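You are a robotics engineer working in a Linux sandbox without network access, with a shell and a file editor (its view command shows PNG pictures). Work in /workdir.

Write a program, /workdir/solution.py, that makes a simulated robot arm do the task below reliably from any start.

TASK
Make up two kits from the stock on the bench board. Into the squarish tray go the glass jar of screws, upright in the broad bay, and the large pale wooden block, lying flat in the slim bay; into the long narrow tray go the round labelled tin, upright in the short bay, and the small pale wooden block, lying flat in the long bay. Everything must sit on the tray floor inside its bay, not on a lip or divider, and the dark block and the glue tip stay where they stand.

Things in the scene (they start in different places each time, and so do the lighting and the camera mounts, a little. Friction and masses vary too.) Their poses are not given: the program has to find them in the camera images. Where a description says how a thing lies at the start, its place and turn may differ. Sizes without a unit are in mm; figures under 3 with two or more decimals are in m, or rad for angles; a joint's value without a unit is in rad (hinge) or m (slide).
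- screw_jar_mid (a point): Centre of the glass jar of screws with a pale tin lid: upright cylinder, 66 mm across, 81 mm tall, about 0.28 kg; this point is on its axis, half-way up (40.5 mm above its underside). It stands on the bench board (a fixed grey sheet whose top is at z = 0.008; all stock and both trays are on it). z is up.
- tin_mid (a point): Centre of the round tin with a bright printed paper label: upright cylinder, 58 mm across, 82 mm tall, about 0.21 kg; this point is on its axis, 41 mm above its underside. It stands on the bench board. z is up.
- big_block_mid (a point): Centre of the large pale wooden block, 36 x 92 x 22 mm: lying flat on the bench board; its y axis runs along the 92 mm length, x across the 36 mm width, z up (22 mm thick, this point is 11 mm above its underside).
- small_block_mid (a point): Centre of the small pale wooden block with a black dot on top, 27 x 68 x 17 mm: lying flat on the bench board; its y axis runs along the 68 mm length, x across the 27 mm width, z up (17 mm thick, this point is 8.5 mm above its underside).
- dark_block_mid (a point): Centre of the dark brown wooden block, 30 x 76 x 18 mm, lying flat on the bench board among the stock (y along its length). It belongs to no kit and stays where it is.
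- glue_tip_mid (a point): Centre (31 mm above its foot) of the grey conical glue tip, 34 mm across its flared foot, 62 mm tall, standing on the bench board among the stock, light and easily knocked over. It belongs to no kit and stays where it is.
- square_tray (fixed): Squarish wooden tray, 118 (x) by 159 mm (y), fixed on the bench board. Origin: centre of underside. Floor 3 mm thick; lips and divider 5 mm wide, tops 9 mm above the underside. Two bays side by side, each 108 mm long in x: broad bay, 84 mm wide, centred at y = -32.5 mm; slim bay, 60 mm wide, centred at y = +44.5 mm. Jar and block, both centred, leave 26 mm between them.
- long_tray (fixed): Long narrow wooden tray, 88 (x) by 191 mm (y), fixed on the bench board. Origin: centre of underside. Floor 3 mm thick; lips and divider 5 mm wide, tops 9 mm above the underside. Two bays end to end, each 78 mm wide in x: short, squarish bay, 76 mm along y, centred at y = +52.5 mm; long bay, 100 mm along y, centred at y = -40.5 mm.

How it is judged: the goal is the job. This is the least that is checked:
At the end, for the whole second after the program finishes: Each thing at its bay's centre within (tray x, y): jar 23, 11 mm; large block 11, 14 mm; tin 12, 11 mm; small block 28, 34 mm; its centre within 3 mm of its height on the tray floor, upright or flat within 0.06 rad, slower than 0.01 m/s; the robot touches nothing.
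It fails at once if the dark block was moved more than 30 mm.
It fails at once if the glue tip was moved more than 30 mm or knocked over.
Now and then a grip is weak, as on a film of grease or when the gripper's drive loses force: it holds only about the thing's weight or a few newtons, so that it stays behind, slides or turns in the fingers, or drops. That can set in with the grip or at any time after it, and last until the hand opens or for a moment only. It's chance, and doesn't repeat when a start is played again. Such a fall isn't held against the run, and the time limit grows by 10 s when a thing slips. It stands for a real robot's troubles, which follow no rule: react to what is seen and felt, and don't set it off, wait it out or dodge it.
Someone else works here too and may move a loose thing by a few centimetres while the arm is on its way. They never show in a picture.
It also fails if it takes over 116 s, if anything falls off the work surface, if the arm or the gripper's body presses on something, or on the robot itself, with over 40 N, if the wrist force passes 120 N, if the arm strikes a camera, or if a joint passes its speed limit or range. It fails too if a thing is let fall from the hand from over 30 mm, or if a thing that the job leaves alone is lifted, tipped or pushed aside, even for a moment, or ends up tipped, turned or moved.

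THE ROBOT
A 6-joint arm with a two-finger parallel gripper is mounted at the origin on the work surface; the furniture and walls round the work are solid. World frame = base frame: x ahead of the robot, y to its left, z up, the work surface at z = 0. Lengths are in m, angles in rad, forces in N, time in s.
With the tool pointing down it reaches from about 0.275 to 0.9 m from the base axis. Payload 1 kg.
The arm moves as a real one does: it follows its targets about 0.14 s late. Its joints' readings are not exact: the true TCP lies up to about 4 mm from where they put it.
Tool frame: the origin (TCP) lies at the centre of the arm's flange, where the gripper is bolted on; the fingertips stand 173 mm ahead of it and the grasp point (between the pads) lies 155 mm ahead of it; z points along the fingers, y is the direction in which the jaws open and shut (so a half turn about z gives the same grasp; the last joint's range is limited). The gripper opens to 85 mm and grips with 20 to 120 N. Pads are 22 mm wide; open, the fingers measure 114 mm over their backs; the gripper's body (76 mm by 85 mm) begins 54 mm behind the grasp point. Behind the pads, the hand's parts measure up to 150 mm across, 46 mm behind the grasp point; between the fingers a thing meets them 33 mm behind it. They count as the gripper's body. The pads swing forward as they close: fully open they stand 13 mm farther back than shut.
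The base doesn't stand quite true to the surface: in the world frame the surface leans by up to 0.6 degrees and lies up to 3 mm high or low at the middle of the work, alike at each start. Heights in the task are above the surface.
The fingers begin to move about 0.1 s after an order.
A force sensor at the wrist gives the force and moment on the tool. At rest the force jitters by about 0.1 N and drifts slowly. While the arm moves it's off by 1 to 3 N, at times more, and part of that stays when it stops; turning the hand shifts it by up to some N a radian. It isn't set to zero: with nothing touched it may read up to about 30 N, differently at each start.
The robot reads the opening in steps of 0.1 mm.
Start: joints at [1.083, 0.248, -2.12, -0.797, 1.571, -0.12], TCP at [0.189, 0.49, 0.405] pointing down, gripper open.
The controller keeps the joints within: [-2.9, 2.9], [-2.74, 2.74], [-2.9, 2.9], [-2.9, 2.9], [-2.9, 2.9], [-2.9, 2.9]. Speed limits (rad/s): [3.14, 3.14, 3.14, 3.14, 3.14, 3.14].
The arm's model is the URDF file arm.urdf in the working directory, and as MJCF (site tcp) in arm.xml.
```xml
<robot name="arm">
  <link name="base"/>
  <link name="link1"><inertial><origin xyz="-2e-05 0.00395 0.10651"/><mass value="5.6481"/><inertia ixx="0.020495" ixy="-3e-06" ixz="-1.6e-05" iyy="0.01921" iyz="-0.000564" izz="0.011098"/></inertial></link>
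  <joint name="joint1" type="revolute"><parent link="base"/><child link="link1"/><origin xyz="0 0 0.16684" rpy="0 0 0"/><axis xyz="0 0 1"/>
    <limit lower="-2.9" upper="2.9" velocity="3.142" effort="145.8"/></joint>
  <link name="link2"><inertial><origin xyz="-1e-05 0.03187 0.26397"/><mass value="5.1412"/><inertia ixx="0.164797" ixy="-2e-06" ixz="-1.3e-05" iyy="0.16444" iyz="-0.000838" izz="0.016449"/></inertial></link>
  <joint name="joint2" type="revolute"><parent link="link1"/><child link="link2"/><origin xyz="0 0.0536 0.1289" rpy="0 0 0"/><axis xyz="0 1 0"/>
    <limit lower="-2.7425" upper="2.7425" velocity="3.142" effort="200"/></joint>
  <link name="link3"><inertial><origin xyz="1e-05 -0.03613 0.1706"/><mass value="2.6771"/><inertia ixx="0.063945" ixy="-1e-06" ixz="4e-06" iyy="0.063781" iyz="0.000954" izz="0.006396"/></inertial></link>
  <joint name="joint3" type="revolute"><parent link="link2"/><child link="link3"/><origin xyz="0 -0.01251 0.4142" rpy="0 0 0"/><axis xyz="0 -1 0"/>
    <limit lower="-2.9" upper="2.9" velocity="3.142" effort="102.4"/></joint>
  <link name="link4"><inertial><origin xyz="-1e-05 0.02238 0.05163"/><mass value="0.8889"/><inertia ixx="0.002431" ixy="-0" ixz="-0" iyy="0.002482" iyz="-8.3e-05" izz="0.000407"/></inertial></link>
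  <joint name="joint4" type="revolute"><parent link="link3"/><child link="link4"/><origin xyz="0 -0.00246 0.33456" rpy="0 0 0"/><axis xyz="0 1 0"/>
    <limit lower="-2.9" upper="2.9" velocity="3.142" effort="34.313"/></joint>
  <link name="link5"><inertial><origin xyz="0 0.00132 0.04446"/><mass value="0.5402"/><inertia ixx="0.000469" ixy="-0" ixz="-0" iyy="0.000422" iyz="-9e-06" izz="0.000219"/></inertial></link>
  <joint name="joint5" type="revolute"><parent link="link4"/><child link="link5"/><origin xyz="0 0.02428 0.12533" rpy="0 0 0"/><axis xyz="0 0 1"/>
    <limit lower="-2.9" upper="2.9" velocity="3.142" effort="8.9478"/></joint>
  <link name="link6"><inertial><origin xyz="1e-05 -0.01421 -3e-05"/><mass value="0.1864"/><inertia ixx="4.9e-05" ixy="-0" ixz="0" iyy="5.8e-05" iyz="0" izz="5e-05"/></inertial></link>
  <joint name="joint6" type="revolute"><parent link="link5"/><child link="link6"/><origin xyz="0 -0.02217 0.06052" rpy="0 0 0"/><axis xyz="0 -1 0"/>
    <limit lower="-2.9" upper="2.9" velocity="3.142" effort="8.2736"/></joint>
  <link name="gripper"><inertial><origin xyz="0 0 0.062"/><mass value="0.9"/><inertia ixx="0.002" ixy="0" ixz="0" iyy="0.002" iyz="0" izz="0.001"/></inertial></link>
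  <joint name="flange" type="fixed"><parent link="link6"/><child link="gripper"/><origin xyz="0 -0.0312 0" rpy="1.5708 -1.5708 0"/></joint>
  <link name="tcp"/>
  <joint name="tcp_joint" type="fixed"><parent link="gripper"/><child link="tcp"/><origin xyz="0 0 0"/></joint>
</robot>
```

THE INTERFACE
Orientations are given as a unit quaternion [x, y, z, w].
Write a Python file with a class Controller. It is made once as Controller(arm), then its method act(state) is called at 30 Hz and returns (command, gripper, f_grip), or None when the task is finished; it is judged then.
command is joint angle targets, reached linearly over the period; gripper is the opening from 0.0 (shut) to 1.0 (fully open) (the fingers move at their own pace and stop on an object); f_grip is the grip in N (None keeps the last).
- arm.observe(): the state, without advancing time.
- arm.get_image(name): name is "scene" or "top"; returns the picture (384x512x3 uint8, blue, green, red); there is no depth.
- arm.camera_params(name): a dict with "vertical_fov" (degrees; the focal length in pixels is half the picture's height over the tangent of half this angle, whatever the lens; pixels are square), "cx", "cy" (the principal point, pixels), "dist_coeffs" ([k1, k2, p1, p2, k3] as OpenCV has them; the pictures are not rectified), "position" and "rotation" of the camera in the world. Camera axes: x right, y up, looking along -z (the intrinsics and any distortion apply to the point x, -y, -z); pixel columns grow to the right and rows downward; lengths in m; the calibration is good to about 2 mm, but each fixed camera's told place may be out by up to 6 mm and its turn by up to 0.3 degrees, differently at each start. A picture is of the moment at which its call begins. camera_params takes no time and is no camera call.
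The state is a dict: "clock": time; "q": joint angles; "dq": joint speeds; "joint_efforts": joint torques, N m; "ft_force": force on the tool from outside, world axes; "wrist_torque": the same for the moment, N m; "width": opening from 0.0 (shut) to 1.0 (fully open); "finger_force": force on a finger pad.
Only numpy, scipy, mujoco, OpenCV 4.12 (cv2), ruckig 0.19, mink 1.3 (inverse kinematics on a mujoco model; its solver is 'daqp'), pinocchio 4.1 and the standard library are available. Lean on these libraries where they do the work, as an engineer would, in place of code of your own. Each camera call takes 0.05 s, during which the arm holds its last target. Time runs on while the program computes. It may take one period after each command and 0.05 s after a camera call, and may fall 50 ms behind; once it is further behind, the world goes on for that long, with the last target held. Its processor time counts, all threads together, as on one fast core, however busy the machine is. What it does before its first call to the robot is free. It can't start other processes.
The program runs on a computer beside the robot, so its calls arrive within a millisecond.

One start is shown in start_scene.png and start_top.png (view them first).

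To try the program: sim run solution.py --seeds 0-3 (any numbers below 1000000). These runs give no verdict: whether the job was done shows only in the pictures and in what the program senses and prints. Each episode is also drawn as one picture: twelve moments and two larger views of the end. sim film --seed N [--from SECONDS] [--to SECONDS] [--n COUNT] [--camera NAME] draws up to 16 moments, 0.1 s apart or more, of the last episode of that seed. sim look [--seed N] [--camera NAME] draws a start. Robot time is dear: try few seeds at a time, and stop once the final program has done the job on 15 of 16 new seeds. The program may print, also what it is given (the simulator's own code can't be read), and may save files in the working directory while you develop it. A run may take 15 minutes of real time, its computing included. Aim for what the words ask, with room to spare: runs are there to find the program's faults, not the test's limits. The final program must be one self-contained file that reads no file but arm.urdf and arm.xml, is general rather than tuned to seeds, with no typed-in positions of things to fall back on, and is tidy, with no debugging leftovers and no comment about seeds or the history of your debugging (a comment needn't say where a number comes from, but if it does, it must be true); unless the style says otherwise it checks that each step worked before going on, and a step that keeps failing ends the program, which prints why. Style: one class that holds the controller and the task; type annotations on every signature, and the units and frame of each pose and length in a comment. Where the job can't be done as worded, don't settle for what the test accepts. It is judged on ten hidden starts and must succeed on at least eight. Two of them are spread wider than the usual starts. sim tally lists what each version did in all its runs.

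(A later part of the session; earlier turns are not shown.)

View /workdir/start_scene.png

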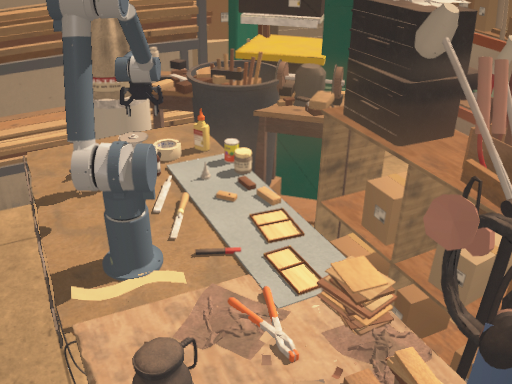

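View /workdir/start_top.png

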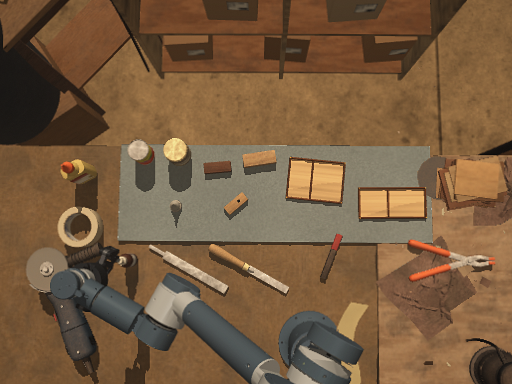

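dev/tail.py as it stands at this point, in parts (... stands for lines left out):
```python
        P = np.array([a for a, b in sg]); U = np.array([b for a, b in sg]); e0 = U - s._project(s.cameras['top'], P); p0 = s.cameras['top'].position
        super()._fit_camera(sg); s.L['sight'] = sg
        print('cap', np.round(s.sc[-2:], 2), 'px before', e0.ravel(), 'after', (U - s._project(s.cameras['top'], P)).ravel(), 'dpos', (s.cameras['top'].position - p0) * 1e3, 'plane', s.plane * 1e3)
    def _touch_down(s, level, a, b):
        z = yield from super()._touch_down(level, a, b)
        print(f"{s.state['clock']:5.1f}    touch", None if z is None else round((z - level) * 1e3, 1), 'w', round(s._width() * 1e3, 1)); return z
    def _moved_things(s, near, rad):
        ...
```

```bash
cd /workdir; python - <<'E'
s=open('/workdir/solution.py').read()
def rep(a,b,n=1):
    global s
    assert s.count(a)==n,(s.count(a),a); s=s.replace(a,b)
rep("grip=0.053, lift=0.038","grip=0.059, lift=0.032")
rep("grip=0.054, lift=0.038","grip=0.060, lift=0.032")
rep("self._follow(path, 0.25, ","self._follow(path, ",2)
rep("path: Array, speed: float, halt","path: Array, halt")
rep("speed * np.sqrt(turns * np.abs(headings) / 0.8)","CARRY_SPEED * np.sqrt(turns * np.abs(headings) / 0.6)")
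rep("acceleration to 0.8 m/s^2","acceleration to 0.6 m/s^2")
rep("self._profile(along[:1], along[-1:], np.array([speed]), np.array([0.6]))","self._profile(along[:1], along[-1:], [CARRY_SPEED], [0.4])")
rep('''speed: Array, acceleration: Array) -> list''','''speed: list[float],
                 acceleration: list[float]) -> list''')
rep("= list(speed), list(acceleration)","= speed, acceleration")
rep('''np.array([speed, 2 * speed, speed, 1.9]),
                               np.array([1.2, 2.5, 1.2, 4.0]))''','''[speed, 2 * speed, speed, 1.9], [1.2, 2.5, 1.2, 4.0])''')
rep("GOOD_GAP, LEAST_GAP =","CARRY_SPEED = 0.22  # m/s\nGOOD_GAP, LEAST_GAP =")
rep('''        cost += 1e4 *''','''        if thing.round:  # dropped on a lip, it may topple
            cost += 6 * (self._tray_distance(grid) < reach)
        cost += 1e4 *''')
rep('''fastest: float) -> Steps[float | None]:
        """Descend to a contact expected at world z level, creeping once within doubt of it.

        Returns the world z of the grasp point at the contact, or None if there was none.
''','''fastest: float,
                    halt: Callable[[], bool] = lambda: False) -> Steps[float | None]:
        """Descend to a contact expected at world z level, creeping once within doubt of it.

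        Returns the grasp point's world z at the contact; None if there was none or halt() came first.
''')
rep("while self.target[2] > level - 0.012:","while self.target[2] > level - 0.012 and not halt():")
rep("self._touch_down(level, 0.003, 0.045)","self._touch_down(level, 0.003, 0.045, lambda: not self._holds(job.name))")
open('/workdir/solution.py','w').write(s)
E
sed -i 's/def _touch_down(s, level, a, b):/def _touch_down(s, level, *a):/; s/_touch_down(level, a, b)/_touch_down(level, *a)/' dev/tail.py
python dev/off.py plan > dev/off.txt; grep -E 'moving|0.0115| 0.1 0|0.075 0|0.055 0' dev/off.txt; grep -E '(tin|jar)' dev/off.txt | awk '{print $(NF-1)}' | sort | uniq -c; awk 'length>100{print FILENAME": "FNR": "length}' solution.py; sed -n 1,470p solution.py
```

```bash
cd /workdir; sed -n '470,$p' solution.py
```

```text
    big block 0.006 [0.398 0.394 0.253] [ 0.483 -0.169 -1.571] 0.046 0.0095 0.055 0.16
    tin 0.03 [ 0.511  0.467 -1.047] [0.452 0.027 0.195] 0.084 0.06 0.1 0.19
     49 0.032
     40 0.038
      1 0.1
solution.py: 47: 110
solution.py: 205: 103
solution.py: 275: 101
solution.py: 356: 103
solution.py: 374: 105
solution.py: 519: 105
solution.py: 671: 107
solution.py: 691: 105
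solution.py: 766: 101
solution.py: 806: 104
solution.py: 824: 101
solution.py: 852: 107
solution.py: 929: 104
solution.py: 981: 102
"""Make up two kits: put the jar, the tin and the two pale blocks into their tray bays.

The robot first calibrates itself: the top camera against the round cap on its own wrist, the
height of the board by touch. Then it repeats "look, move one thing" until a look shows every
thing in its bay, so a slip or a displaced thing is simply dealt with in the next round.

Conventions, unless a comment says otherwise:
  lengths in m, angles in rad, forces in N, times in s; positions in the world (base) frame
  height     distance above the top of the board
  pose       (x, y, yaw) of a thing or tray; yaw is the direction of its own x axis
  hand pose  (x, y, z, jaw) of the grasp point with the fingers pointing down; jaw is the
             direction in which the jaws open
"""
from __future__ import annotations

from collections.abc import Callable, Generator, Iterable
from itertools import product
from types import SimpleNamespace as Record
from typing import Any

import cv2
import mink
import mujoco
import numpy as np
import ruckig
from scipy import ndimage, optimize
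from scipy.spatial.transform import Rotation

Array = np.ndarray
type Steps[T] = Generator[None, None, T]  # yields once per control period, then returns a T

PERIOD = 1 / 30
BOARD_Z = 0.008  # nominal world z of the board's top
SEARCH_AREA = np.array([[0.20, -0.50], [0.70, 0.70]])  # world xy corners of the area searched

# size: (x, y) in the thing's own frame; tall: its height; grip: height of the fingertips above
# its underside when held; lift: least height at which it is carried (a thing that slides out
# of the fingers is then clear of them before it lands).
THINGS = {
    "jar": Record(size=(0.066, 0.066), tall=0.081, round=True, grip=0.059, lift=0.032),
    "tin": Record(size=(0.058, 0.058), tall=0.082, round=True, grip=0.060, lift=0.032),
    "big block": Record(size=(0.036, 0.092), tall=0.022, round=False, grip=0.0095, lift=0.026),
    "small block": Record(size=(0.027, 0.068), tall=0.017, round=False, grip=0.0085, lift=0.026),
    "dark block": Record(size=(0.030, 0.076), tall=0.018, round=False),
    "glue tip": Record(size=(0.034, 0.034), tall=0.062, round=True),
}
# How each thing looks from above, in search order. size, height: of the outline seen; colours: (mean, spread)
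# pairs in the terms of Controller._colour. The lids are overexposed unless they are in shadow.
FACES = {
    "jar": Record(size=(0.0625, 0.0625), height=0.081,
                  colours=[((0.28, 0.14, -0.04), (0.16, 0.22, 0.14)),
                           ((-0.05, 0.42, 0.08), (0.35, 0.12, 0.07))]),
    "tin": Record(size=(0.054, 0.054), height=0.082,
                  colours=[((0.28, -0.02, -0.04), (0.14, 0.16, 0.12)),
                           ((-0.10, 0.12, 0.06), (0.35, 0.06, 0.05))]),
    "dark block": Record(size=(0.030, 0.076), height=0.018,
                         colours=[((-0.90, 0.73, 0.42), (0.50, 0.18, 0.10))]),
    "big block": Record(size=(0.035, 0.091), height=0.022,
                        colours=[((-0.20, 0.57, 0.21), (0.50, 0.14, 0.09))]),
    "small block": Record(size=(0.026, 0.067), height=0.017,
                          colours=[((-0.25, 0.65, 0.25), (0.50, 0.14, 0.09))]),
    "glue tip": Record(size=(0.032, 0.032), height=0.010,
                       colours=[((-0.50, 0.14, 0.06), (0.70, 0.07, 0.06))]),
}
GLUE_TIP_TAPER = [(1.0, 0.020), (0.75, 0.036), (0.5, 0.050), (0.3, 0.062)]  # width share, height
TRAYS = {"square tray": (0.118, 0.159), "long tray": (0.088, 0.191)}  # (x, y) size, tray frame
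FLOOR, LIP, LIP_WIDTH = 0.003, 0.009, 0.005  # height of floor and lips, width of the lips
# In the order of work. y, size: the bay's centre and (x, y) size in the tray frame; turn: the
# thing's yaw in the tray frame.
BAYS = {
    "small block": Record(tray="long tray", y=-0.0405, size=(0.078, 0.100), turn=0.0),
    "big block": Record(tray="square tray", y=0.0445, size=(0.108, 0.060), turn=np.pi / 2),
    "tin": Record(tray="long tray", y=0.0525, size=(0.078, 0.076), turn=0.0),
    "jar": Record(tray="square tray", y=-0.0325, size=(0.108, 0.084), turn=0.0),
}

GRASP_POINT = 0.155  # ahead of the flange, along the tool's z
STROKE = 0.085  # full opening of the jaws
GRIP_FORCE, WEAK_GRIP = 50.0, 15.0  # pad force asked for, and below which a grip has failed
RELEASE_PLAY = 0.008  # how far each pad backs off to let go
CAP_BEHIND, CAP_RADIUS = 0.259, 0.025  # wrist cap: on the tool axis, behind the grasp point
WRIST_OFFSET = 0.0629  # of the tool axis from the plane of the arm
JOINT6_LIMIT = 2.9
MIN_RADIUS = 0.325  # nearest to the base axis that the hand works at board level
TRAVEL_HEIGHT = 0.130  # of the grasp point: the fingertips clear the tallest thing
CARRY_SPEED = 0.22  # m/s
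GOOD_GAP, LEAST_GAP = 0.012, 0.003  # sideways gap from the hand to other things

PIXEL = 0.002  # size of a pixel of a rectified view
# Match scores (at most 1) that count as found, as needing no second look, and as beyond doubt.
MIN_SCORE, CLEAR_SCORE, SURE_SCORE = 0.45, 0.54, 0.68
MAX_TRIES = 5  # picks of one thing before giving up


class Controller:
    """The kitting task as a generator that advances by one control period per call of act."""

    def __init__(self, arm: Any) -> None:
        self.arm = arm
        cv2.setNumThreads(1)
        model = mujoco.MjModel.from_xml_path("arm.xml")
        self.commanded = mink.Configuration(model)
        self.measured = mink.Configuration(model)
        self.ik_task = mink.FrameTask("tcp", "site", 1.0, 1.0, lm_damping=1e-6)
        self.ik_limits = [mink.ConfigurationLimit(model)]

        self.state: dict[str, Any] = {}
        self.target = np.zeros(4)  # commanded hand pose
        self.lookout = np.zeros(4)  # hand pose that leaves the whole board in view
        self.opening = STROKE  # commanded distance between the pads
        self.faltered = False  # whether the grip has been weak since the jaws closed

        self.cameras: dict[str, Record] = {}
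        self.plane = np.array([BOARD_Z, 0.0, 0.0])  # board top: world z = plane @ (1, x, y)
        self.board = SEARCH_AREA  # world xy corners of the board
        self.board_colour = np.ones(3)
        self.first_view = np.zeros(0)  # the top camera's picture with the trays still empty
        self.trays: dict[str, Array] = {}  # poses
        self.poses: dict[str, Array] = {}  # poses of the things at the last look
        self.side_view = np.zeros(0)  # the scene camera's picture at the last look
        self.seated: set[str] = set()  # things last felt to land at the height expected
        self.steps = self._run()

    def act(self, state: dict[str, Any]) -> tuple[Array, float, float] | None:
        """Return joint targets, opening (0 to 1) and grip force, or None when finished."""
        self.state = state
        self.faltered |= state["finger_force"] < WEAK_GRIP
        try:
            next(self.steps)
        except StopIteration:
            return None
        return self.commanded.q, self.opening / STROKE, GRIP_FORCE

    # ---------------------------------------------------------------- task

    def _run(self) -> Steps[None]:
        """The whole job; a step that keeps failing raises RuntimeError, which ends it."""
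        self.commanded.update(self.state["q"])
        self.target = self._hand_pose()
        self.lookout = self.target.copy()
        self.cameras = {name: self._camera(name) for name in ("top", "scene")}
        tries = dict.fromkeys(BAYS, 0)
        try:
            yield from self._calibrate()
            while True:
                yield from self._look()
                todo = [name for name in BAYS if not self._in_bay(name)]
                if not todo:
                    self._say("done: both kits are made up")
                    return
                job = self._next_job(todo)
                tries[job.name] += 1
                if tries[job.name] > MAX_TRIES:
                    raise RuntimeError(f"the {job.name} is not in its bay after {MAX_TRIES} tries")
                yield from self._transfer(job)
        except RuntimeError as error:
            self._say(f"giving up: {error}")

    def _say(self, text: str) -> None:
        print(f"{self.state['clock']:5.1f} s  {text}")

    def _calibrate(self) -> Steps[None]:
        """Correct the top camera and measure the board's plane, at the stock and both trays."""
        self.first_view = self._picture("top")
        self._survey(self.first_view)
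        self.opening = 0.0
        for _ in range(MAX_TRIES):
            yield from self._look()
            spot = self._free_spot(np.mean(list(self.poses.values()), axis=0)[:2], 0.07)
            sightings = yield from self._show_cap(spot)
            if not self._moved_things(spot, 0.11):
                break
        else:
            raise RuntimeError("the stock does not stay still")
        touches = [(yield from self._probe(spot, 0.008))]
        for spot in sorted((self._bay_pose(name)[:2] for name in ("small block", "jar")),
                           key=lambda xy: -xy[1]):
            self._fit_plane(np.array(touches))
            sightings += yield from self._show_cap(spot)
            touches.append((yield from self._probe(spot, 0.006)))
        self._fit_plane(np.array(touches))
        if len(sightings) < 2:
            raise RuntimeError("the top camera cannot see the wrist cap to calibrate on")
        self._fit_camera(sightings)
        self._survey(self.first_view)

    def _show_cap(self, xy: Array) -> Steps[list[tuple[Array, Array]]]:
        """Show the wrist cap to the top camera on the way to hovering over a world xy."""
        # Nearer the base than 0.46 the elbow may hide the cap.
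        yield from self._travel(xy * max(1.0, 0.46 / np.linalg.norm(xy)), -np.pi / 2)
        yield from self._settle()
        sightings = self._sight_cap()
        yield from self._travel(xy, -np.pi / 2)
        return sightings

    def _probe(self, xy: Array, doubt: float) -> Steps[Array]:
        """Touch the surface below with shut fingers; returns the world point on the board's top."""
        offset = self._rest_height(xy) + self._tip_reach(0.0)
        z = yield from self._touch_down(self._board_z(xy) + offset, doubt, 0.2)
        if z is None or abs(z - offset - self._board_z(xy)) > 0.012:
            raise RuntimeError("the board is not at the height expected")
        return np.array([*xy, z - offset])

    def _look(self) -> Steps[None]:
        """Clear the view and find all things afresh, shifting the arm's shadow if it is in the way."""
        yield from self._rise()
        scores = dict.fromkeys(THINGS, 0.0)
        for swing in (0.0, 0.35, 0.7):
            xy = self._to_world(np.array([0.0, 0.0, swing]), self.lookout[:2])
            jaw = np.clip(self.target[3], *self._jaw_range(xy, 0.3))
            yield from self._move(np.array([*xy, self.lookout[2], jaw]), speed=0.7)
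            yield from self._settle(0.005)
            self.side_view = self._picture("scene")
            for name, (pose, score) in self._find_things(self._picture("top")).items():
                if name in self.poses and np.linalg.norm(pose[:2] - self.poses[name][:2]) < 0.004:
                    score = max(score, CLEAR_SCORE)  # a faint match counts if two views agree
                if score > scores[name]:
                    self.poses[name], scores[name] = pose, score
            if min(scores.values()) >= CLEAR_SCORE:
                return
        if missing := [name for name in THINGS if scores[name] < MIN_SCORE]:
            raise RuntimeError(f"cannot find the {' or the '.join(missing)} standing on the board")

    def _transfer(self, job: Record) -> Steps[None]:
        """One try at moving a thing; the next look shows what has come of it."""
        self.seated.discard(job.name)
        trouble = yield from self._pick(job)
        trouble = trouble or (yield from self._carry(job))
        trouble = trouble or (yield from self._set_down(job))
        self._say(f"{job.name}: {trouble or 'set down'}")

    def _pick(self, job: Record) -> Steps[str | None]:
        """Grip the thing and note job.hold, the grasp point's height over the thing's underside.

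        Returns what went wrong, if anything.
        """
        thing, xy, jaw = THINGS[job.name], job.pick[:2], job.pick[2]
        self.opening = job.opening
        yield from self._travel(xy, jaw)
        rest = self._rest_height(self.poses[job.name])
        reach = self._tip_reach(thing.size[0])
        # A last check just above the thing, as well as one before going down among the others.
        for height in (TRAVEL_HEIGHT, rest + thing.tall + 0.012 + reach):
            if (yield from self._move(self._hand_at(xy, height, jaw), 0.15, guard=10.0)):
                return "the hand met something on the way down"
            yield from self._settle(0.002)
            if moved := self._moved_things(xy, 0.16):
                return f"not gripped, as the {moved[0]} has moved"
        yield from self._move(self._hand_at(xy, rest + job.grip + reach, jaw), 0.05, guard=8.0)
        yield from self._settle()
        underside = self._board_z(xy) + rest
        if self._hand_pose()[2] - reach > underside + max(thing.tall - 0.005, job.grip + 0.002):
            return "the fingers met something on the way down"
        yield from self._set_opening(0.0)
        force = self.state["finger_force"]
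        if abs(self._width() - thing.size[0]) > 0.005 or force < WEAK_GRIP:
            trouble = f"the jaws closed to {self._width() * 1000:.0f} mm with {force:.0f} N"
            yield from self._set_opening(job.opening)
            return trouble
        job.hold = self._hand_pose()[2] - underside
        self.faltered = False
        return None

    def _carry(self, job: Record) -> Steps[str | None]:
        """Lift the thing and carry it to above its place. Returns what went wrong, if anything."""
        route, lift = self._route(job)
        path = np.array([self._hand_at(point[:2], lift + job.hold, point[2]) for point in route])
        yield from self._move(path[0], 0.12)
        yield from self._wait(0.2)
        if not self.faltered:
            path = yield from self._follow(path, lambda: self.faltered)
            yield from self._settle(0.002)
        if self.faltered and self._holds(job.name):
            here = self.target[[0, 1, 3]]
            if self.state["finger_force"] < WEAK_GRIP and self._load_gap(job.name, here) > LEAST_GAP:
                self._say(f"{job.name}: the grip is weak, so it is put down short of its place")
                job.place = here
                return None
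            self._say(f"{job.name}: the grip faltered, so it may hang lower and is carried higher")
            path[:, 2] += 0.028
            yield from self._move(path[0], 0.12)
            yield from self._follow(path, lambda: not self._holds(job.name))
            yield from self._settle(0.002)
        return None if self._holds(job.name) else "it slipped out of the fingers"

    def _set_down(self, job: Record) -> Steps[str | None]:
        """Lower the thing until it lands and let go. Returns what went wrong, if anything."""
        xy = job.place[:2]
        level = self._board_z(xy) + self._rest_height(xy) + job.hold
        z = yield from self._touch_down(level, 0.003, 0.045, lambda: not self._holds(job.name))
        if not self._holds(job.name):
            return "it slipped out on the way down"
        yield from self._set_opening(min(STROKE, THINGS[job.name].size[0] + 2 * RELEASE_PLAY))
        if z is None:
            return "no landing was felt"
        if abs(z - level) > 0.0025:
            return f"it landed {(z - level) * 1000:+.0f} mm off the height expected"
        self.seated.add(job.name)
        return None

    def _in_bay(self, name: str) -> bool:
        """Whether the last look shows the thing on the floor of its bay, clear of the lips."""
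        thing, bay, pose = THINGS[name], BAYS[name], self.poses[name]
        outline = self._to_local(self.trays[bay.tray],
                                 self._to_world(pose, self._outline(thing.size, thing.round)[0]))
        gap = np.min(np.array(bay.size) / 2 - np.abs(outline - (0.0, bay.y)))
        # With one edge on a lip a thing leans into its bay, so its top alone can look right.
        lean = 0.0 if name in self.seated else thing.tall * (LIP - FLOOR) / thing.size[0]
        return bool(gap > 0.002 + lean)

    # ---------------------------------------------------------------- planning

    def _next_job(self, todo: list[str]) -> Record:
        """Choose the next move: a thing into its bay, or else one to a bare part of the board."""
        if "big block" in todo:  # the hand does not fit beside the jar in the square tray
            todo = [name for name in todo if name != "jar"]
        jobs = [self._plan_aside(name) if self._may_lean(name)
                else self._plan(name, self._bay_pose(name)) for name in todo]
        for job in jobs:
            if job.gap >= 2 * LEAST_GAP:
                return job
        for job, other in product(jobs, BAYS):
            if other != job.name:
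                freed = self._plan(job.name, job.goal, ignore=other)
                if freed.gap >= max(LEAST_GAP, job.gap + 0.002):
                    aside = self._plan_aside(other)
                    if aside.gap >= LEAST_GAP:
                        self._say(f"moving the {other} out of the way of the {job.name}")
                        return aside
        job = max(jobs, key=lambda job: job.gap)
        if job.gap < LEAST_GAP / 2:
            raise RuntimeError(f"there is no room for the hand at the {job.name}")
        return job

    def _may_lean(self, name: str) -> bool:
        """Whether a jar or tin may have an edge on a lip.

        It would keep that lean in the fingers, so it is first stood upright on the bare board.
        """
        thing = THINGS[name]
        return thing.round and self._tray_distance(self.poses[name][:2]) < thing.size[0] / 2 + 0.015

    def _plan_aside(self, name: str) -> Record:
        """A job that brings a thing to a bare part of the board."""
        pose = self.poses[name]
        return self._plan(name, np.array([*self._free_spot(pose[:2], 0.11, name), pose[2]]))

    def _plan(self, name: str, goal: Array, ignore: str = "") -> Record:
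        """The roomiest job that brings a thing to the pose goal.

        pick, place: the hand's (x, y, jaw); opening: of the jaws on the way down; grip: height of
        the fingertips over the thing's underside; gap: the least room left at either end.
        """
        thing, start = THINGS[name], self.poses[name]
        obstacles = self._obstacles((name, ignore))
        lips = np.vstack([self._to_world(pose, self._lips(tray)) for tray, pose in self.trays.items()])
        width = thing.size[0]
        load_gap = self._load_gap(name, goal, ignore)

        def room(pose: Array, shift: float, turn: float, play: float) -> tuple[float, Array]:
            hand = np.array([*self._to_world(pose, np.array([0.0, shift])), pose[2] + turn])
            tips = self._rest_height(pose) + thing.grip
            return self._gap(hand, tips, min(STROKE, width + 2 * play), obstacles), hand

        options = []
        turns = np.arange(12) * np.pi / 12 if thing.round else [0.0]
        for shift in [0.0] if thing.round else np.linspace(-0.33, 0.33, 7) * thing.size[1]:
            place_gap, place = max((room(goal, shift, turn, RELEASE_PLAY) for turn in turns),
                                   key=lambda option: min(option[0], 3 * GOOD_GAP))
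            for turn, play in product(turns, (0.013, 0.010, 0.007, 0.005)):
                pick_gap, pick = room(start, shift, turn, play)
                gap, opening = min(pick_gap, place_gap, load_gap), min(STROKE, width + 2 * play)
                grip = thing.grip
                if self._distance(self._to_local(pick, lips), (opening + 0.040, 0.035), False).min() < 0:
                    grip = max(grip, LIP + 0.0025 - self._rest_height(start))  # keep off the lips
                merit = (min(gap, GOOD_GAP) + 0.1 * min(pick_gap, 3 * GOOD_GAP)
                         + 0.5 * min(pick_gap, (opening - width) / 2) - 0.25 * abs(shift)
                         - (grip - thing.grip) - 0.001 * abs(np.sin(pick[2] - place[2])))
                options.append(Record(name=name, goal=goal, pick=pick, place=place.copy(),
                                      opening=opening, grip=grip, gap=gap, merit=merit))
        job = max(options, key=lambda option: option.merit)
        job.pick[2] = self._reachable_jaw(job.pick, job.pick[2], self.target[3])
        job.place[2] = self._reachable_jaw(job.place, job.place[2], job.pick[2])
        # The grasp point goes with the thing, whichever way round it ends up.
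        turned = np.array([*goal[:2], job.place[2] - job.pick[2]])
        job.place[:2] = self._to_world(turned, job.pick[:2] - start[:2])
        return job

    def _route(self, job: Record) -> tuple[Array, float]:
        """Points (x, y, jaw) of a curve from pick to place, and the height to carry at.

        The thing is carried low, round the others and away from the board's edges, so that
        little harm is done if it drops.
        """
        thing = THINGS[job.name]
        reach = max(np.hypot(*thing.size) / 2 * (not thing.round), 0.035)
        xs, ys = (np.arange(low, high, 0.005) for low, high in SEARCH_AREA.T)
        grid = np.stack(np.meshgrid(xs, ys, indexing="ij"), axis=-1)
        inside = np.minimum(grid - self.board[0], self.board[1] - grid)
        cost = 1 + 60 * np.clip(1 - inside.min(axis=-1) / 0.06, 0, None) ** 2
        if thing.round:  # dropped on a lip, it may topple
            cost += 6 * (self._tray_distance(grid) < reach)
        cost += 1e4 * (np.linalg.norm(grid, axis=-1) < MIN_RADIUS)
        for name, pose in self.poses.items():
            if name != job.name:
                other = THINGS[name]
                gap = self._distance(self._to_local(pose, grid), other.size, other.round) - reach
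                weight = 100 if other.tall > thing.lift else 12 if name in BAYS else 30
                cost += weight * np.clip(1 - gap / 0.03, 0, 2) ** 2

        start, end = job.pick[:2], job.place[:2]
        t = np.linspace(0, 1, 60)[:, None]
        pulls = np.array(list(product(np.linspace(-0.24, 0.24, 9), repeat=2)))
        first = (start + (end - start) / 3 + pulls)[:, None, None]
        second = (end - (end - start) / 3 + pulls)[None, :, None]
        curves = ((1 - t) ** 3 * start + 3 * t * (1 - t) ** 2 * first
                  + 3 * t ** 2 * (1 - t) * second + t ** 3 * end).reshape(-1, len(t), 2)
        cells = np.clip(np.rint((curves - SEARCH_AREA[0]) / 0.005).astype(int), 0,
                        np.array(cost.shape) - 1)
        strides = np.diff(curves @ (1, 1j), axis=1)
        bending = np.sum(np.angle(strides[:, 1:] * strides[:, :-1].conj()) ** 2, axis=1)
        totals = np.sum(cost[cells[:, 1:, 0], cells[:, 1:, 1]] * np.abs(strides), axis=1)
        curve = curves[np.argmin(totals + 0.5 * bending)]
        blend = t * t * (3 - 2 * t)
        route = np.hstack([curve, job.pick[2] + blend * (job.place[2] - job.pick[2])])

        obstacles = self._obstacles((job.name,), walls=False)
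        for lift in (thing.lift, 0.038, 0.055, 0.075):
            tall = obstacles[obstacles[:, 2] > lift - 0.012, :2]
            load = min(self._distance(self._to_local(point, tall), thing.size, thing.round)
                       .min(initial=1.0) for point in route)
            hand = min(self._gap(point, lift + job.grip, thing.size[0], obstacles)
                       for point in route)
            if min(load, hand) > min(GOOD_GAP, job.gap):
                return route, lift
        return route, 0.100

    def _free_spot(self, near: Array, room: float, ignore: str = "") -> Array:
        """World xy of a bare part of the board, if possible with room round it, close to near."""
        xs, ys = (np.arange(low + 0.045, high - 0.045, 0.01) for low, high in self.board.T)
        spots = np.array([xy for xy in product(xs, ys) if np.hypot(*xy) > MIN_RADIUS + 0.01])
        gaps = [2 * self._tray_distance(spots)]
        for name, pose in self.poses.items():
            if name != ignore:
                thing = THINGS[name]
                gaps.append(self._distance(self._to_local(pose, spots), thing.size, thing.round)
                            - (0.03 if thing.tall > 0.05 else 0.0))
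        merit = np.minimum(np.min(gaps, axis=0), room) - 0.05 * np.linalg.norm(spots - near, axis=1)
        return spots[np.argmax(merit)]

    def _obstacles(self, ignore: Iterable[str], walls: bool = True) -> Array:
        """Points (world x, world y, height) along the top edges of the things not ignored."""
        groups = []
        for name, pose in self.poses.items():
            if name not in ignore:
                thing = THINGS[name]
                edge = self._outline(thing.size, thing.round)[0]
                rings = GLUE_TIP_TAPER if name == "glue tip" else [(1.0, thing.tall)]
                groups += [np.insert(self._to_world(pose, edge * scale), 2,
                                     self._rest_height(pose) + height, axis=1)
                           for scale, height in rings]
        if walls:  # the bench is cluttered beyond both ends of the board
            xs = np.arange(*self.board[:, 0], 0.005)
            for y in (self.board[0, 1] - 0.02, self.board[1, 1] + 0.05):
                groups.append(np.array([(x, y, 0.2) for x in xs]))
        return np.vstack(groups)

    def _gap(self, hand: Array, tips: float, opening: float, obstacles: Array) -> float:
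        """Least sideways gap from the hand at (x, y, jaw), fingertips at height tips."""
        points = self._to_local(hand, obstacles[:, :2])
```

```text
        points = self._to_local(hand, obstacles[:, :2])
        gap = 1.0
        # Boxes round the hand: start above the fingertips, size along the jaw, size across it.
        for start, along, across in ((0.0, opening + 0.029, 0.024),
                                     (0.026, opening + 0.046, 0.030),
                                     (0.038, opening + 0.068, 0.030),
                                     (0.038, opening + 0.030, 0.040),
                                     (0.060, min(0.150, opening + 0.090), 0.040),
                                     (0.060, 0.085, 0.076)):
            near = points[obstacles[:, 2] + 0.004 > tips + start]
            gap = self._distance(near, (along, across), False).min(initial=gap)
        return float(gap)

    def _load_gap(self, name: str, pose: Array, ignore: str = "") -> float:
        """Least sideways gap from a thing, were it put down at a pose, to the others."""
        points = self._to_local(pose, self._obstacles((name, ignore))[:, :2])
        return float(self._distance(points, THINGS[name].size, THINGS[name].round).min())

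    def _bay_pose(self, name: str) -> Array:
        """Pose of a thing centred in its bay."""
        bay = BAYS[name]
        tray = self.trays[bay.tray]
        return np.array([*self._to_world(tray, np.array([0.0, bay.y])), tray[2] + bay.turn])

    @classmethod
    def _lips(cls, tray: str) -> Array:
        """Points along the middle of a tray's lips and divider, in the tray frame."""
        size = np.array(TRAYS[tray]) - LIP_WIDTH
        upper = next(bay for bay in BAYS.values() if bay.tray == tray and bay.y > 0)
        divider = upper.y - (upper.size[1] + LIP_WIDTH) / 2
        xs = np.arange(-size[0] / 2 + PIXEL, size[0] / 2 - PIXEL, PIXEL)
        return np.vstack([cls._outline(tuple(size), False)[0], list(product(xs, [divider]))])

    def _tray_distance(self, points: Array) -> Array:
        """Signed distance of world xy points from the nearer tray."""
        return np.min([self._distance(self._to_local(pose, points), TRAYS[name], False)
                       for name, pose in self.trays.items()], axis=0)

    def _rest_height(self, xy: Array) -> float:
        """Height of the surface at a world xy: a tray's floor or the board."""
        return FLOOR if self._tray_distance(xy[:2]) < 0 else 0.0

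    @staticmethod
    def _tip_reach(opening: float) -> float:
        """How far the fingertips stand ahead of the grasp point; they swing on an arc."""
        return float(np.sqrt(0.0575 ** 2 - (opening / 2 - 0.0057) ** 2) - 0.0392)

    @staticmethod
    def _jaw_range(xy: Array, margin: float) -> Array:
        """Least and greatest jaw direction over a world xy that keep joint 6 a margin from its stops."""
        joint1 = np.arctan2(xy[1], xy[0]) - np.arcsin(WRIST_OFFSET / np.hypot(xy[0], xy[1]))
        return joint1 - np.pi / 2 + np.array([-1, 1]) * (JOINT6_LIMIT - margin)

    def _reachable_jaw(self, xy: Array, jaw: float, near: float) -> float:
        """Of the jaw directions a half turn apart, the closest to near that joint 6 allows."""
        low, high = self._jaw_range(xy, 0.3)
        options = np.arange(low + (jaw - low) % np.pi, high, np.pi)
        return float(options[np.argmin(np.abs(options - near))])

    # ---------------------------------------------------------------- plane geometry

    @staticmethod
    def _to_world(pose: Array, points: Array) -> Array:
        """World xy of points given in the frame of pose."""
        cos, sin = np.cos(pose[2]), np.sin(pose[2])
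        return points @ np.array([[cos, sin], [-sin, cos]]) + pose[:2]

    @staticmethod
    def _to_local(pose: Array, points: Array) -> Array:
        """World xy points in the frame of pose."""
        cos, sin = np.cos(pose[2]), np.sin(pose[2])
        return (points - pose[:2]) @ np.array([[cos, -sin], [sin, cos]])

    @staticmethod
    def _distance(points: Array, size: tuple[float, float], disc: bool) -> Array:
        """Signed distance of points from a disc or rectangle centred on their origin."""
        if disc:
            return np.linalg.norm(points, axis=-1) - size[0] / 2
        excess = np.abs(points) - np.array(size) / 2
        return np.linalg.norm(np.maximum(excess, 0), axis=-1) + np.minimum(excess.max(axis=-1), 0)

    @staticmethod
    def _outline(size: tuple[float, float], disc: bool) -> tuple[Array, Array]:
        """Points round a centred disc or rectangle, and the direction of the normal at each."""
        if disc:
            angles = np.linspace(0, 2 * np.pi, 72, endpoint=False)
            return size[0] / 2 * np.column_stack([np.cos(angles), np.sin(angles)]), angles
        x, y = np.array(size) / 2
        xs, ys = (np.linspace(-half, half, int(2 * half / PIXEL) + 1) for half in (x, y))
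        rows = [*product((-x, x), ys, (0.0,)), *product(xs, (-y, y), (np.pi / 2,))]
        return np.array(rows)[:, :2], np.array(rows)[:, 2]

    def _board_z(self, xy: Array) -> float:
        """World z of the board's top at a world xy."""
        return float(self.plane @ (1.0, xy[0], xy[1]))

    def _hand_at(self, xy: Array, height: float, jaw: float) -> Array:
        """Hand pose with the grasp point at a height over a world xy."""
        return np.array([xy[0], xy[1], self._board_z(xy) + height, jaw])

    def _fit_plane(self, touches: Array) -> None:
        """Fit the board's plane to world points; a slope they leave open stays near level."""
        rows = np.vstack([np.insert(touches[:, :2], 0, 1.0, axis=1), [[0, 0.08, 0], [0, 0, 0.08]]])
        self.plane = np.linalg.lstsq(rows, [*touches[:, 2], 0.0, 0.0], rcond=None)[0]

    # ---------------------------------------------------------------- cameras

    def _camera(self, name: str) -> Record:
        """A camera in OpenCV's terms: camera point = rotation @ (world point - position)."""
        told = self.arm.camera_params(name)
        focal = 192 / np.tan(np.radians(told["vertical_fov"]) / 2)
        return Record(
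            matrix=np.array([[focal, 0, told["cx"]], [0, focal, told["cy"]], [0, 0, 1]]),
            distortion=np.array(told["dist_coeffs"], float),
            position=np.array(told["position"], float),
            rotation=np.diag([1, -1, -1]) @ Rotation.from_quat(told["rotation"]).as_matrix().T)

    def _picture(self, name: str) -> Array:
        return self.arm.get_image(name).astype(np.float32)

    @staticmethod
    def _project(camera: Record, points: Array) -> Array:
        """Pixels (column, row) of world points."""
        local = (points - camera.position) @ camera.rotation.T
        return cv2.projectPoints(local, np.zeros(3), np.zeros(3), camera.matrix,
                                 camera.distortion)[0].reshape(-1, 2)

    def _rectify(self, picture: Array, area: Array, height: float) -> Array:
        """The top picture redrawn on the plane at a height: rows along world x, columns along y."""
        camera = self.cameras["top"]
        corner = np.array([*area[0], self._board_z(area[0]) + height])
        homography = camera.rotation @ np.column_stack([
            PIXEL * np.array([0, 1, self.plane[2]]), PIXEL * np.array([1, 0, self.plane[1]]),
            corner - camera.position])
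        rows, columns = np.rint((area[1] - area[0]) / PIXEL).astype(int)
        maps = cv2.initUndistortRectifyMap(camera.matrix, camera.distortion,
                                           np.linalg.inv(homography), np.eye(3),
                                           (int(columns), int(rows)), cv2.CV_32FC1)
        return cv2.remap(picture, *maps, cv2.INTER_CUBIC, borderMode=cv2.BORDER_REPLICATE)

    def _sight_cap(self) -> list[tuple[Array, Array]]:
        """The wrist cap's world position by the joints and its pixel in the top camera, if seen."""
        self.measured.update(self.state["q"])
        flange = self.measured.get_transform_frame_to_world("tcp", "site")
        cap = flange.apply(np.array([0.0, 0.0, GRASP_POINT - CAP_BEHIND]))
        area = cap[:2] + np.array([[-0.05], [0.05]])
        height = cap[2] - self._board_z(cap)
        view = self._rectify(self._picture("top"), area, height)
        colour = self._colour(view)
        blue = np.clip(-colour[..., 1] / 0.2, 0, 1)
        size = (2 * CAP_RADIUS, 2 * CAP_RADIUS)
        pose, score = self._match(view, area, blue, size, True)
        if score < MIN_SCORE:
            return []
        seen = np.array([[*pose[:2], self._board_z(pose) + height]])
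        return [(cap, self._project(self.cameras["top"], seen)[0])]

    def _fit_camera(self, sightings: list[tuple[Array, Array]]) -> None:
        """Shift and turn the top camera as little as will explain the sightings of the cap.

        This takes up the error of the joint readings along with the camera's own.
        """
        told = self.cameras["top"]
        points, pixels = (np.array(column) for column in zip(*sightings))

        def corrected(change: Array) -> Record:
            return Record(matrix=told.matrix, distortion=told.distortion,
                          position=told.position + change[:3],
                          rotation=Rotation.from_rotvec(change[3:]).as_matrix() @ told.rotation)

        def misfit(change: Array) -> Array:  # in units of the likely error of each term
            error = self._project(corrected(change), points) - pixels
            return np.concatenate([error.ravel() / 0.3, change[:3] / (0.005, 0.005, 0.012),
                                   change[3:] / 0.003])

        self.cameras["top"] = corrected(optimize.least_squares(misfit, np.zeros(6)).x)

    # ---------------------------------------------------------------- finding things

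    def _survey(self, picture: Array) -> None:
        """Find the board, the largest grey patch in reach, and the empty trays on it."""
        view = self._rectify(picture, SEARCH_AREA, 0.0)
        saturation = cv2.cvtColor(np.clip(view, 0, 255).astype(np.uint8), cv2.COLOR_BGR2HSV)[..., 1]
        grey = cv2.threshold(saturation, 0, 1, cv2.THRESH_BINARY_INV | cv2.THRESH_OTSU)[1]
        labels, _ = ndimage.label(cv2.morphologyEx(grey, cv2.MORPH_OPEN, np.ones((9, 9))))
        patch = labels == 1 + np.argmax(np.bincount(labels.ravel(), minlength=2)[1:])
        self.board_colour = np.median(view[patch], axis=0)
        spans = [np.flatnonzero(count > 0.3 * np.percentile(count[count > 0], 90))[[0, -1]]
                 for count in (patch.sum(axis=1), patch.sum(axis=0))]
        self.board = SEARCH_AREA[0] + PIXEL * np.array(spans).T

        area = self.board + np.array([[-0.04], [0.04]])
        view = self._rectify(picture, area, LIP)
        brightness = np.log(np.maximum(view[..., 1], 8))
        lips = np.minimum(cv2.morphologyEx(brightness, cv2.MORPH_BLACKHAT, np.ones((7, 7))), 1.2)
        lips = cv2.GaussianBlur(lips, (0, 0), 0.8)
        for name in TRAYS:
            points = self._lips(name)
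            pose, score = self._search(lips, area[0], [
                (yaw, self._stamp(points, yaw, np.full(len(points), 1 / len(points))))
                for yaw in np.arange(0, 2 * np.pi, np.pi / 48)])
            pose = self._refine(lambda p: self._sample(lips, area, self._to_world(p, points)).mean(), pose)
            if score < MIN_SCORE:
                raise RuntimeError(f"cannot find the {name}")
            self.trays[name] = pose

    def _find_things(self, picture: Array) -> dict[str, tuple[Array, float]]:
        """Pose and match score of each thing that a top picture shows."""
        area = self.board + np.array([[-0.04], [0.04]])
        on_board = (slice(round(0.038 / PIXEL), -round(0.038 / PIXEL)),) * 2
        # Pixels already accounted for: the bare parts of the trays, then each thing found.
        covered = np.zeros(picture.shape[:2], np.float32)
        for name, pose in self.trays.items():
            self._cover(covered, pose, TRAYS[name], False, LIP)
        covered *= np.abs(cv2.blur(picture - self.first_view, (3, 3))).max(axis=-1) < 6
        found = {}
        for name, face in FACES.items():
            thing = THINGS[name]
            view = self._rectify(picture, area, face.height)
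            colour = self._colour(cv2.GaussianBlur(view, (0, 0), 0.8))[on_board]
            likeness = -self._rectify(covered, area, face.height)
            likeness[on_board] += np.max([np.exp(-0.5 * np.sum(((colour - mean) / spread) ** 2, axis=-1))
                                          for mean, spread in face.colours], axis=0)
            pose, score = self._match(view, area, likeness, face.size, thing.round,
                                      flat=name != "glue tip", guess=self.poses.get(name))
            if score < MIN_SCORE:
                continue
            # The top of a thing in a tray is higher than assumed, which moves it in the picture.
            camera = self.cameras["top"].position
            pose[:2] += (camera[:2] - pose[:2]) * self._rest_height(pose) / camera[2]
            self._cover(covered, pose, thing.size, thing.round, thing.tall)
            found[name] = (pose, score)
        return found

    def _cover(self, mask: Array, pose: Array, size: tuple[float, float], disc: bool,
               tall: float) -> None:
        """Mark in a mask of the top picture the pixels that a thing covers."""
        corners = self._prism(pose, size, disc, tall)
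        hull = cv2.convexHull(np.rint(self._project(self.cameras["top"], corners)).astype(np.int32))
        cv2.fillConvexPoly(mask, hull, 1.0)

    def _prism(self, pose: Array, size: tuple[float, float], disc: bool, tall: float) -> Array:
        """World points round the foot and the top of a thing."""
        edge = self._to_world(pose, self._outline(size, disc)[0])
        return np.vstack([np.insert(edge, 2, self._board_z(pose) + z, axis=1) for z in (0.0, tall)])

    def _colour(self, view: Array) -> Array:
        """Log brightness, log red/blue and log red/green, each relative to the board's."""
        blue, green, red = np.moveaxis(np.log(np.maximum(view, 8) / self.board_colour), -1, 0)
        return np.stack([(blue + green + red) / 3, red - blue, red - green], axis=-1)

    def _match(self, view: Array, area: Array, likeness: Array, size: tuple[float, float],
               disc: bool, flat: bool = True, guess: Array | None = None) -> tuple[Array, float]:
        """Pose and score of the best fit of a shape, by the edges round it and likeness inside.

        A flat face is confirmed by tracing its outline, any other by the bare board round it.
        """
        levels = np.log(np.maximum(view, 0) + 30)
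        along_x = cv2.Scharr(levels, cv2.CV_32F, 0, 1, scale=1 / 32)
        along_y = cv2.Scharr(levels, cv2.CV_32F, 1, 0, scale=1 / 32)
        energy = np.sum(along_x ** 2 + along_y ** 2, axis=-1) + 0.05 ** 2
        # An edge's direction is kept as a doubled angle, so that its sign does not matter.
        features = np.dstack([np.sum(along_x ** 2 - along_y ** 2, axis=-1) / energy,
                              np.sum(2 * along_x * along_y, axis=-1) / energy,
< truncated lines 265-278 >
...f._sample(features, area, self._to_world(pose, spots))
            return float(np.sum(sampled * weights(pose[2])))

        def fit(start: Array) -> tuple[Array, float]:
            if not flat:
                around = self._sample(features, area, self._to_world(start, 1.7 * points))[:, 2]
                return start, support(start) - 0.4 * float(np.abs(around).mean())
            pose, traced = self._trace(view, area, start, size, disc)
            return pose, 0.7 * support(pose) + 0.3 * traced

        best = (np.zeros(3), -np.inf) if guess is None else fit(guess)
        if best[1] > SURE_SCORE:
            return best
        stamps = [(yaw, self._stamp(spots, yaw, weights(yaw)))
                  for yaw in ([0.0] if disc else np.arange(0, np.pi, np.pi / 24))]
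        # Turning a template is slow, so for a block it is done only where the colour is alike.
        half = int((np.hypot(*size) / 2 + 0.025) / PIXEL)
        padded = np.pad(features, ((half, half), (half, half), (0, 0)))
        if disc:
            promise = sum(cv2.filter2D(features[..., i], -1, stamps[0][1][..., i]) for i in range(3))
        else:
            promise = cv2.GaussianBlur(features[..., 2], (0, 0), min(size) / 3 / PIXEL)
        peaks = np.argwhere(promise == ndimage.maximum_filter(promise, int(min(size) / PIXEL)))
        for peak in peaks[np.argsort(-promise[tuple(peaks.T)])[:6]]:
            start = np.array([*(area[0] + PIXEL * peak), 0.0])
            if not disc:
                window = padded[peak[0]:peak[0] + 2 * half + 1, peak[1]:peak[1] + 2 * half + 1]
                start = self._search(window, start[:2] - PIXEL * half, stamps)[0]
            best = max(best, fit(start), key=lambda found: found[1])
            if best[1] > SURE_SCORE:
                break
        return best

    def _trace(self, view: Array, area: Array, pose: Array, size: tuple[float, float],
               disc: bool) -> tuple[Array, float]:
        """Sharpen a pose on the places where the colour of a face ends, all round it.

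        Every place has the same weight, so dark sides and shadows do not pull the fit their way.
        Also returns the share of the outline that is found where the size says it should be.
        """
        points, normals = self._outline(size, disc)
        outward = np.column_stack([np.cos(normals), np.sin(normals)])
        outward *= np.sign(np.sum(outward * points, axis=1))[:, None]
        lever = points[:, 0] * outward[:, 1] - points[:, 1] * outward[:, 0]
        # Unknowns: the shift, the turn, and how much larger than its size the face looks.
        rows = np.column_stack([outward, lever, np.ones(len(points))])
        offsets = np.arange(-0.007, 0.006, 0.0005)
        for _ in range(2):
            rays = self._to_world(pose, points[:, None] + offsets[:, None] * outward[:, None])
            colours = self._sample(view, area, rays.reshape(-1, 2)).reshape(len(points), -1, 3)
            inside = colours[:, :4].mean(axis=1, keepdims=True)
            slope = np.gradient(np.linalg.norm(colours - inside, axis=-1), axis=1)
            least = np.maximum(0.012 * inside.max(axis=-1), 0.25 * slope.max(axis=1, keepdims=True))
            peaks = (slope == ndimage.maximum_filter1d(slope, 5, axis=1)) & (slope > least)
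            seen = peaks.any(axis=1)
            if seen.mean() < 0.4:
                return pose, 0.0
            reach = offsets[np.argmax(peaks, axis=1)][seen]
            shift = optimize.least_squares(
                lambda x: (rows[seen] @ x - reach) / 0.0008, np.zeros(4), lambda x: rows[seen] / 0.0008,
                loss="cauchy", x_scale=(1e-3, 1e-3, 0.02, 1e-3), ftol=1e-3).x
            pose = np.array([*self._to_world(pose, shift[:2]), pose[2] + shift[2] * (not disc)])
        misses = np.abs(rows[seen, :3] @ shift[:3] - reach)
        return pose, float(np.sum(misses < 0.0018) / len(points))

    def _stamp(self, points: Array, yaw: float, weights: Array) -> Array:
        """Template that sums weights times an image at points, turned by yaw about its centre."""
        cells = self._to_world(np.array([0.0, 0.0, yaw]), points) / PIXEL
        cells = np.rint(cells).astype(int)
        half = np.abs(cells).max(axis=0)
        stamp = np.zeros((*(2 * half + 1), *weights.shape[1:]), np.float32)
        np.add.at(stamp, tuple((cells + half).T), weights)
        return stamp

    @staticmethod
    def _search(features: Array, corner: Array,
                stamps: list[tuple[float, Array]]) -> tuple[Array, float]:
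        """Pose and score of the (yaw, template) that best fits a rectified image from a world xy."""
        best = (np.zeros(3), -np.inf)
        for yaw, stamp in stamps:
            _, score, _, (column, row) = cv2.minMaxLoc(
                cv2.matchTemplate(features, stamp, cv2.TM_CCORR))
            if score > best[1]:
                cell = np.array([row, column]) + np.array(stamp.shape[:2]) // 2
                best = (np.array([*(corner + PIXEL * cell), yaw]), score)
        return best

    @staticmethod
    def _sample(image: Array, area: Array, points: Array) -> Array:
        """A rectified image's values at world xy points."""
        cells = ((points - area[0]) / PIXEL).astype(np.float32)
        return cv2.remap(np.ascontiguousarray(image), cells[None, :, 1], cells[None, :, 0],
                         cv2.INTER_LINEAR)[0]

    @staticmethod
    def _refine(score: Callable[[Array], float], pose: Array) -> Array:
        """The pose near a given one with the highest score."""
        steps = np.diag([PIXEL, PIXEL, 0.03])
        fit = optimize.minimize(lambda step: -score(pose + steps @ step), np.zeros(3),
                                method="Nelder-Mead",
                                options={"initial_simplex": np.vstack([np.eye(3), -np.ones(3)]) / 2,
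                                         "xatol": 0.05, "fatol": np.inf})
        return pose + steps @ fit.x

    def _moved_things(self, near: Array, radius: float) -> list[str]:
        """Things within radius of a world xy that the scene camera shows displaced since the last look."""
        pictures = [cv2.GaussianBlur(picture, (0, 0), 0.7) + 4
                    for picture in (self.side_view, self._picture("scene"))]
        # Chromaticity, unlike brightness, changes little in the shadow of the arm.
        before, now = (picture / picture.sum(axis=-1, keepdims=True) for picture in pictures)
        changed = np.abs(pictures[1] - pictures[0]).max(axis=-1) > 20
        arm = ndimage.binary_dilation(changed & (pictures[1].max(axis=-1) < 85))
        moved = []
        for name, pose in self.poses.items():
            thing = THINGS[name]
            if np.linalg.norm(pose[:2] - near) > radius:
                continue
            mask = np.zeros(arm.shape, np.uint8)
            pixels = self._project(self.cameras["scene"],
                                   self._prism(pose, thing.size, thing.round, thing.tall))
            cv2.fillConvexPoly(mask, cv2.convexHull(np.rint(pixels).astype(np.int32)), 1)
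            rows, columns = np.nonzero(cv2.dilate(mask, np.ones((5, 5))))
            shifts = np.array(list(product(range(-9, 10), range(-16, 17))))
            there = (np.clip(rows + shifts[:, :1], 0, arm.shape[0] - 1),
                     np.clip(columns + shifts[:, 1:], 0, arm.shape[1] - 1))
            visible = ~arm[there]
            misfit = np.linalg.norm(now[there] - before[rows, columns], axis=-1)
            misfit = np.sum(misfit * visible, axis=1) / np.maximum(visible.sum(axis=1), 1)
            misfit[visible.mean(axis=1) < 0.4] = np.nan
            unmoved = np.abs(shifts).max(axis=1) <= 1
            if np.isnan(misfit[unmoved]).all():
                continue
            if np.nanmin(misfit) < 0.9 * np.nanmin(misfit[unmoved]):
                moved.append(name)
        return moved

    # ---------------------------------------------------------------- motion

    def _hand_pose(self) -> Array:
        """Hand pose by the joint readings."""
        self.measured.update(self.state["q"])
        flange = self.measured.get_transform_frame_to_world("tcp", "site")
        jaw = flange.rotation().as_matrix()[:, 1]
        return np.array([*flange.apply(np.array([0.0, 0.0, GRASP_POINT])),
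                         np.arctan2(jaw[1], jaw[0])])

    def _width(self) -> float:
        """Measured distance between the pads."""
        return self.state["width"] * STROKE

    def _holds(self, name: str) -> bool:
        """Whether a thing that was gripped is still between the pads, squarely or not."""
        return self._width() > THINGS[name].size[0] / 2

    def _command(self, hand: Array) -> None:
        """Make a hand pose, close to the last one, the target for this period."""
        self.target = np.array(hand)
        jaw = np.clip(hand[3], *self._jaw_range(hand, 0.08))
        cos, sin = np.cos(jaw), np.sin(jaw)
        rotation = mink.SO3.from_matrix(np.array([[-sin, cos, 0], [cos, sin, 0], [0, 0, -1.0]]))
        flange = hand[:3] + (0.0, 0.0, GRASP_POINT)
        self.ik_task.set_target(mink.SE3.from_rotation_and_translation(rotation, flange))
        for _ in range(2):
            step = mink.solve_ik(self.commanded, [self.ik_task], 1.0, "daqp", 1e-9,
                                 limits=self.ik_limits)
            self.commanded.integrate_inplace(step, 1.0)

    @staticmethod
    def _profile(start: Array, goal: Array, speed: list[float],
                 acceleration: list[float]) -> list[Array]:
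        """Jerk-limited straight motion in any coordinates, one point per period, rest to rest."""
        request = ruckig.InputParameter(len(start))
        request.current_position, request.target_position = list(start), list(goal)
        request.max_velocity, request.max_acceleration = speed, acceleration
        request.max_jerk = list(8 * np.array(acceleration))
        request.synchronization = ruckig.Synchronization.Phase
        motion = ruckig.Trajectory(len(start))
        ruckig.Ruckig(len(start)).calculate(request, motion)
        return [np.array(motion.at_time(min(time, motion.duration))[0])
                for time in np.arange(PERIOD, motion.duration + PERIOD, PERIOD)]

    def _move(self, goal: Array, speed: float = 0.5, guard: float = np.inf) -> Steps[bool]:
        """Move to a hand pose on an arc round the base. True if an upward force over guard stops it."""
        start, end = (np.array([np.hypot(x, y), np.arctan2(y, x), z, jaw - np.arctan2(y, x)])
                      for x, y, z, jaw in (self.target, goal))
        points = self._profile(start, end, [speed, 2 * speed, speed, 1.9], [1.2, 2.5, 1.2, 4.0])
        if np.isfinite(guard):  # the arm lags, so contact may come after the last command
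            points += [end] * 5
        forces = []
        for radius, azimuth, z, twist in points:
            forces.append(self.state["ft_force"][2])
            if forces[-1] - np.median(forces[-12:]) > guard:
                yield from self._stop_descent()
                return True
            self._command(np.array([radius * np.cos(azimuth), radius * np.sin(azimuth), z,
                                    azimuth + twist]))
            yield
        return False

    def _follow(self, path: Array, halt: Callable[[], bool]) -> Steps[Array]:
        """Move along a path of hand poses, braking as soon as halt() is true; returns the rest."""
        strides = np.linalg.norm(np.diff(path, axis=0) * (1, 1, 1, 0.18), axis=1)
        # A stride in a bend counts for more, which keeps the sideways acceleration to 0.6 m/s^2.
        headings = np.diff(path[:, :2] @ (1, 1j))
        turns = np.abs(np.angle(headings * np.r_[headings[0], headings[:-1]].conj()))
        strides = np.maximum(strides, CARRY_SPEED * np.sqrt(turns * np.abs(headings) / 0.6))
        along = np.concatenate([[0.0], np.cumsum(strides + 1e-9)])
        points = np.ravel(self._profile(along[:1], along[-1:], [CARRY_SPEED], [0.4]))
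        braking = 1.0
        clock = distance = 0.0  # the clock counts points of the profile
        while clock < len(points) and braking > 0:
            if braking < 1 or halt():
                braking -= 0.2
            clock += max(braking, 0.0)
            distance = np.interp(clock, np.arange(len(points) + 1), [0.0, *points])
            self._command(np.array([np.interp(distance, along, column) for column in path.T]))
            yield
        return np.vstack([self.target, path[along > distance], path[-1]])

    def _rise(self) -> Steps[None]:
        """Go straight up to travel height, if below it."""
        goal = self._hand_at(self.target[:2], TRAVEL_HEIGHT, self.target[3])
        if goal[2] > self.target[2]:
            yield from self._move(goal, 0.3)

    def _travel(self, xy: Array, jaw: float) -> Steps[None]:
        """Go to travel height over a world xy."""
        yield from self._rise()
        yield from self._move(self._hand_at(xy, TRAVEL_HEIGHT, jaw), 0.6)

    def _touch_down(self, level: float, doubt: float, fastest: float,
                    halt: Callable[[], bool] = lambda: False) -> Steps[float | None]:
        """Descend to a contact expected at world z level, creeping once within doubt of it.

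        Returns the grasp point's world z at the contact; None if there was none or halt() came first.
        """
        speed, forces = 0.0, []
        while self.target[2] > level - 0.012 and not halt():
            forces.append(self.state["ft_force"][2])
            if forces[-1] - np.median(forces[-12:]) > 2.5 + 40 * speed:
                yield from self._stop_descent()
                return float(self._hand_pose()[2])
            allowed = np.clip(0.012 + 5 * (self.target[2] - level - doubt), 0.012, fastest)
            speed = min(speed + 0.8 * PERIOD, allowed)
            self._command(self.target - (0, 0, speed * PERIOD, 0))
            yield
        return None

    def _stop_descent(self) -> Steps[None]:
        """Take the target back up to where the hand has got to, which eases the contact."""
        self._command(np.array([*self.target[:2], self._hand_pose()[2], self.target[3]]))
        yield from self._wait(0.15)

    def _set_opening(self, opening: float) -> Steps[None]:
        """Open or close the jaws and wait until they have stopped."""
        self.opening = opening
        yield from self._wait(0.25)
        widths = []
        while len(widths) < 45 and (len(widths) < 4 or np.ptp(widths[-4:]) > 0.0004):
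            widths.append(self._width())
            yield

    def _settle(self, tolerance: float = 0.001) -> Steps[None]:
        """Wait, for a second at most, until the hand has caught up with its target."""
        for _ in range(30):
            if np.linalg.norm((self._hand_pose() - self.target)[:3]) < tolerance:
                return
            yield

    @staticmethod
    def _wait(seconds: float) -> Steps[None]:
        for _ in range(round(seconds / PERIOD)):
            yield
```

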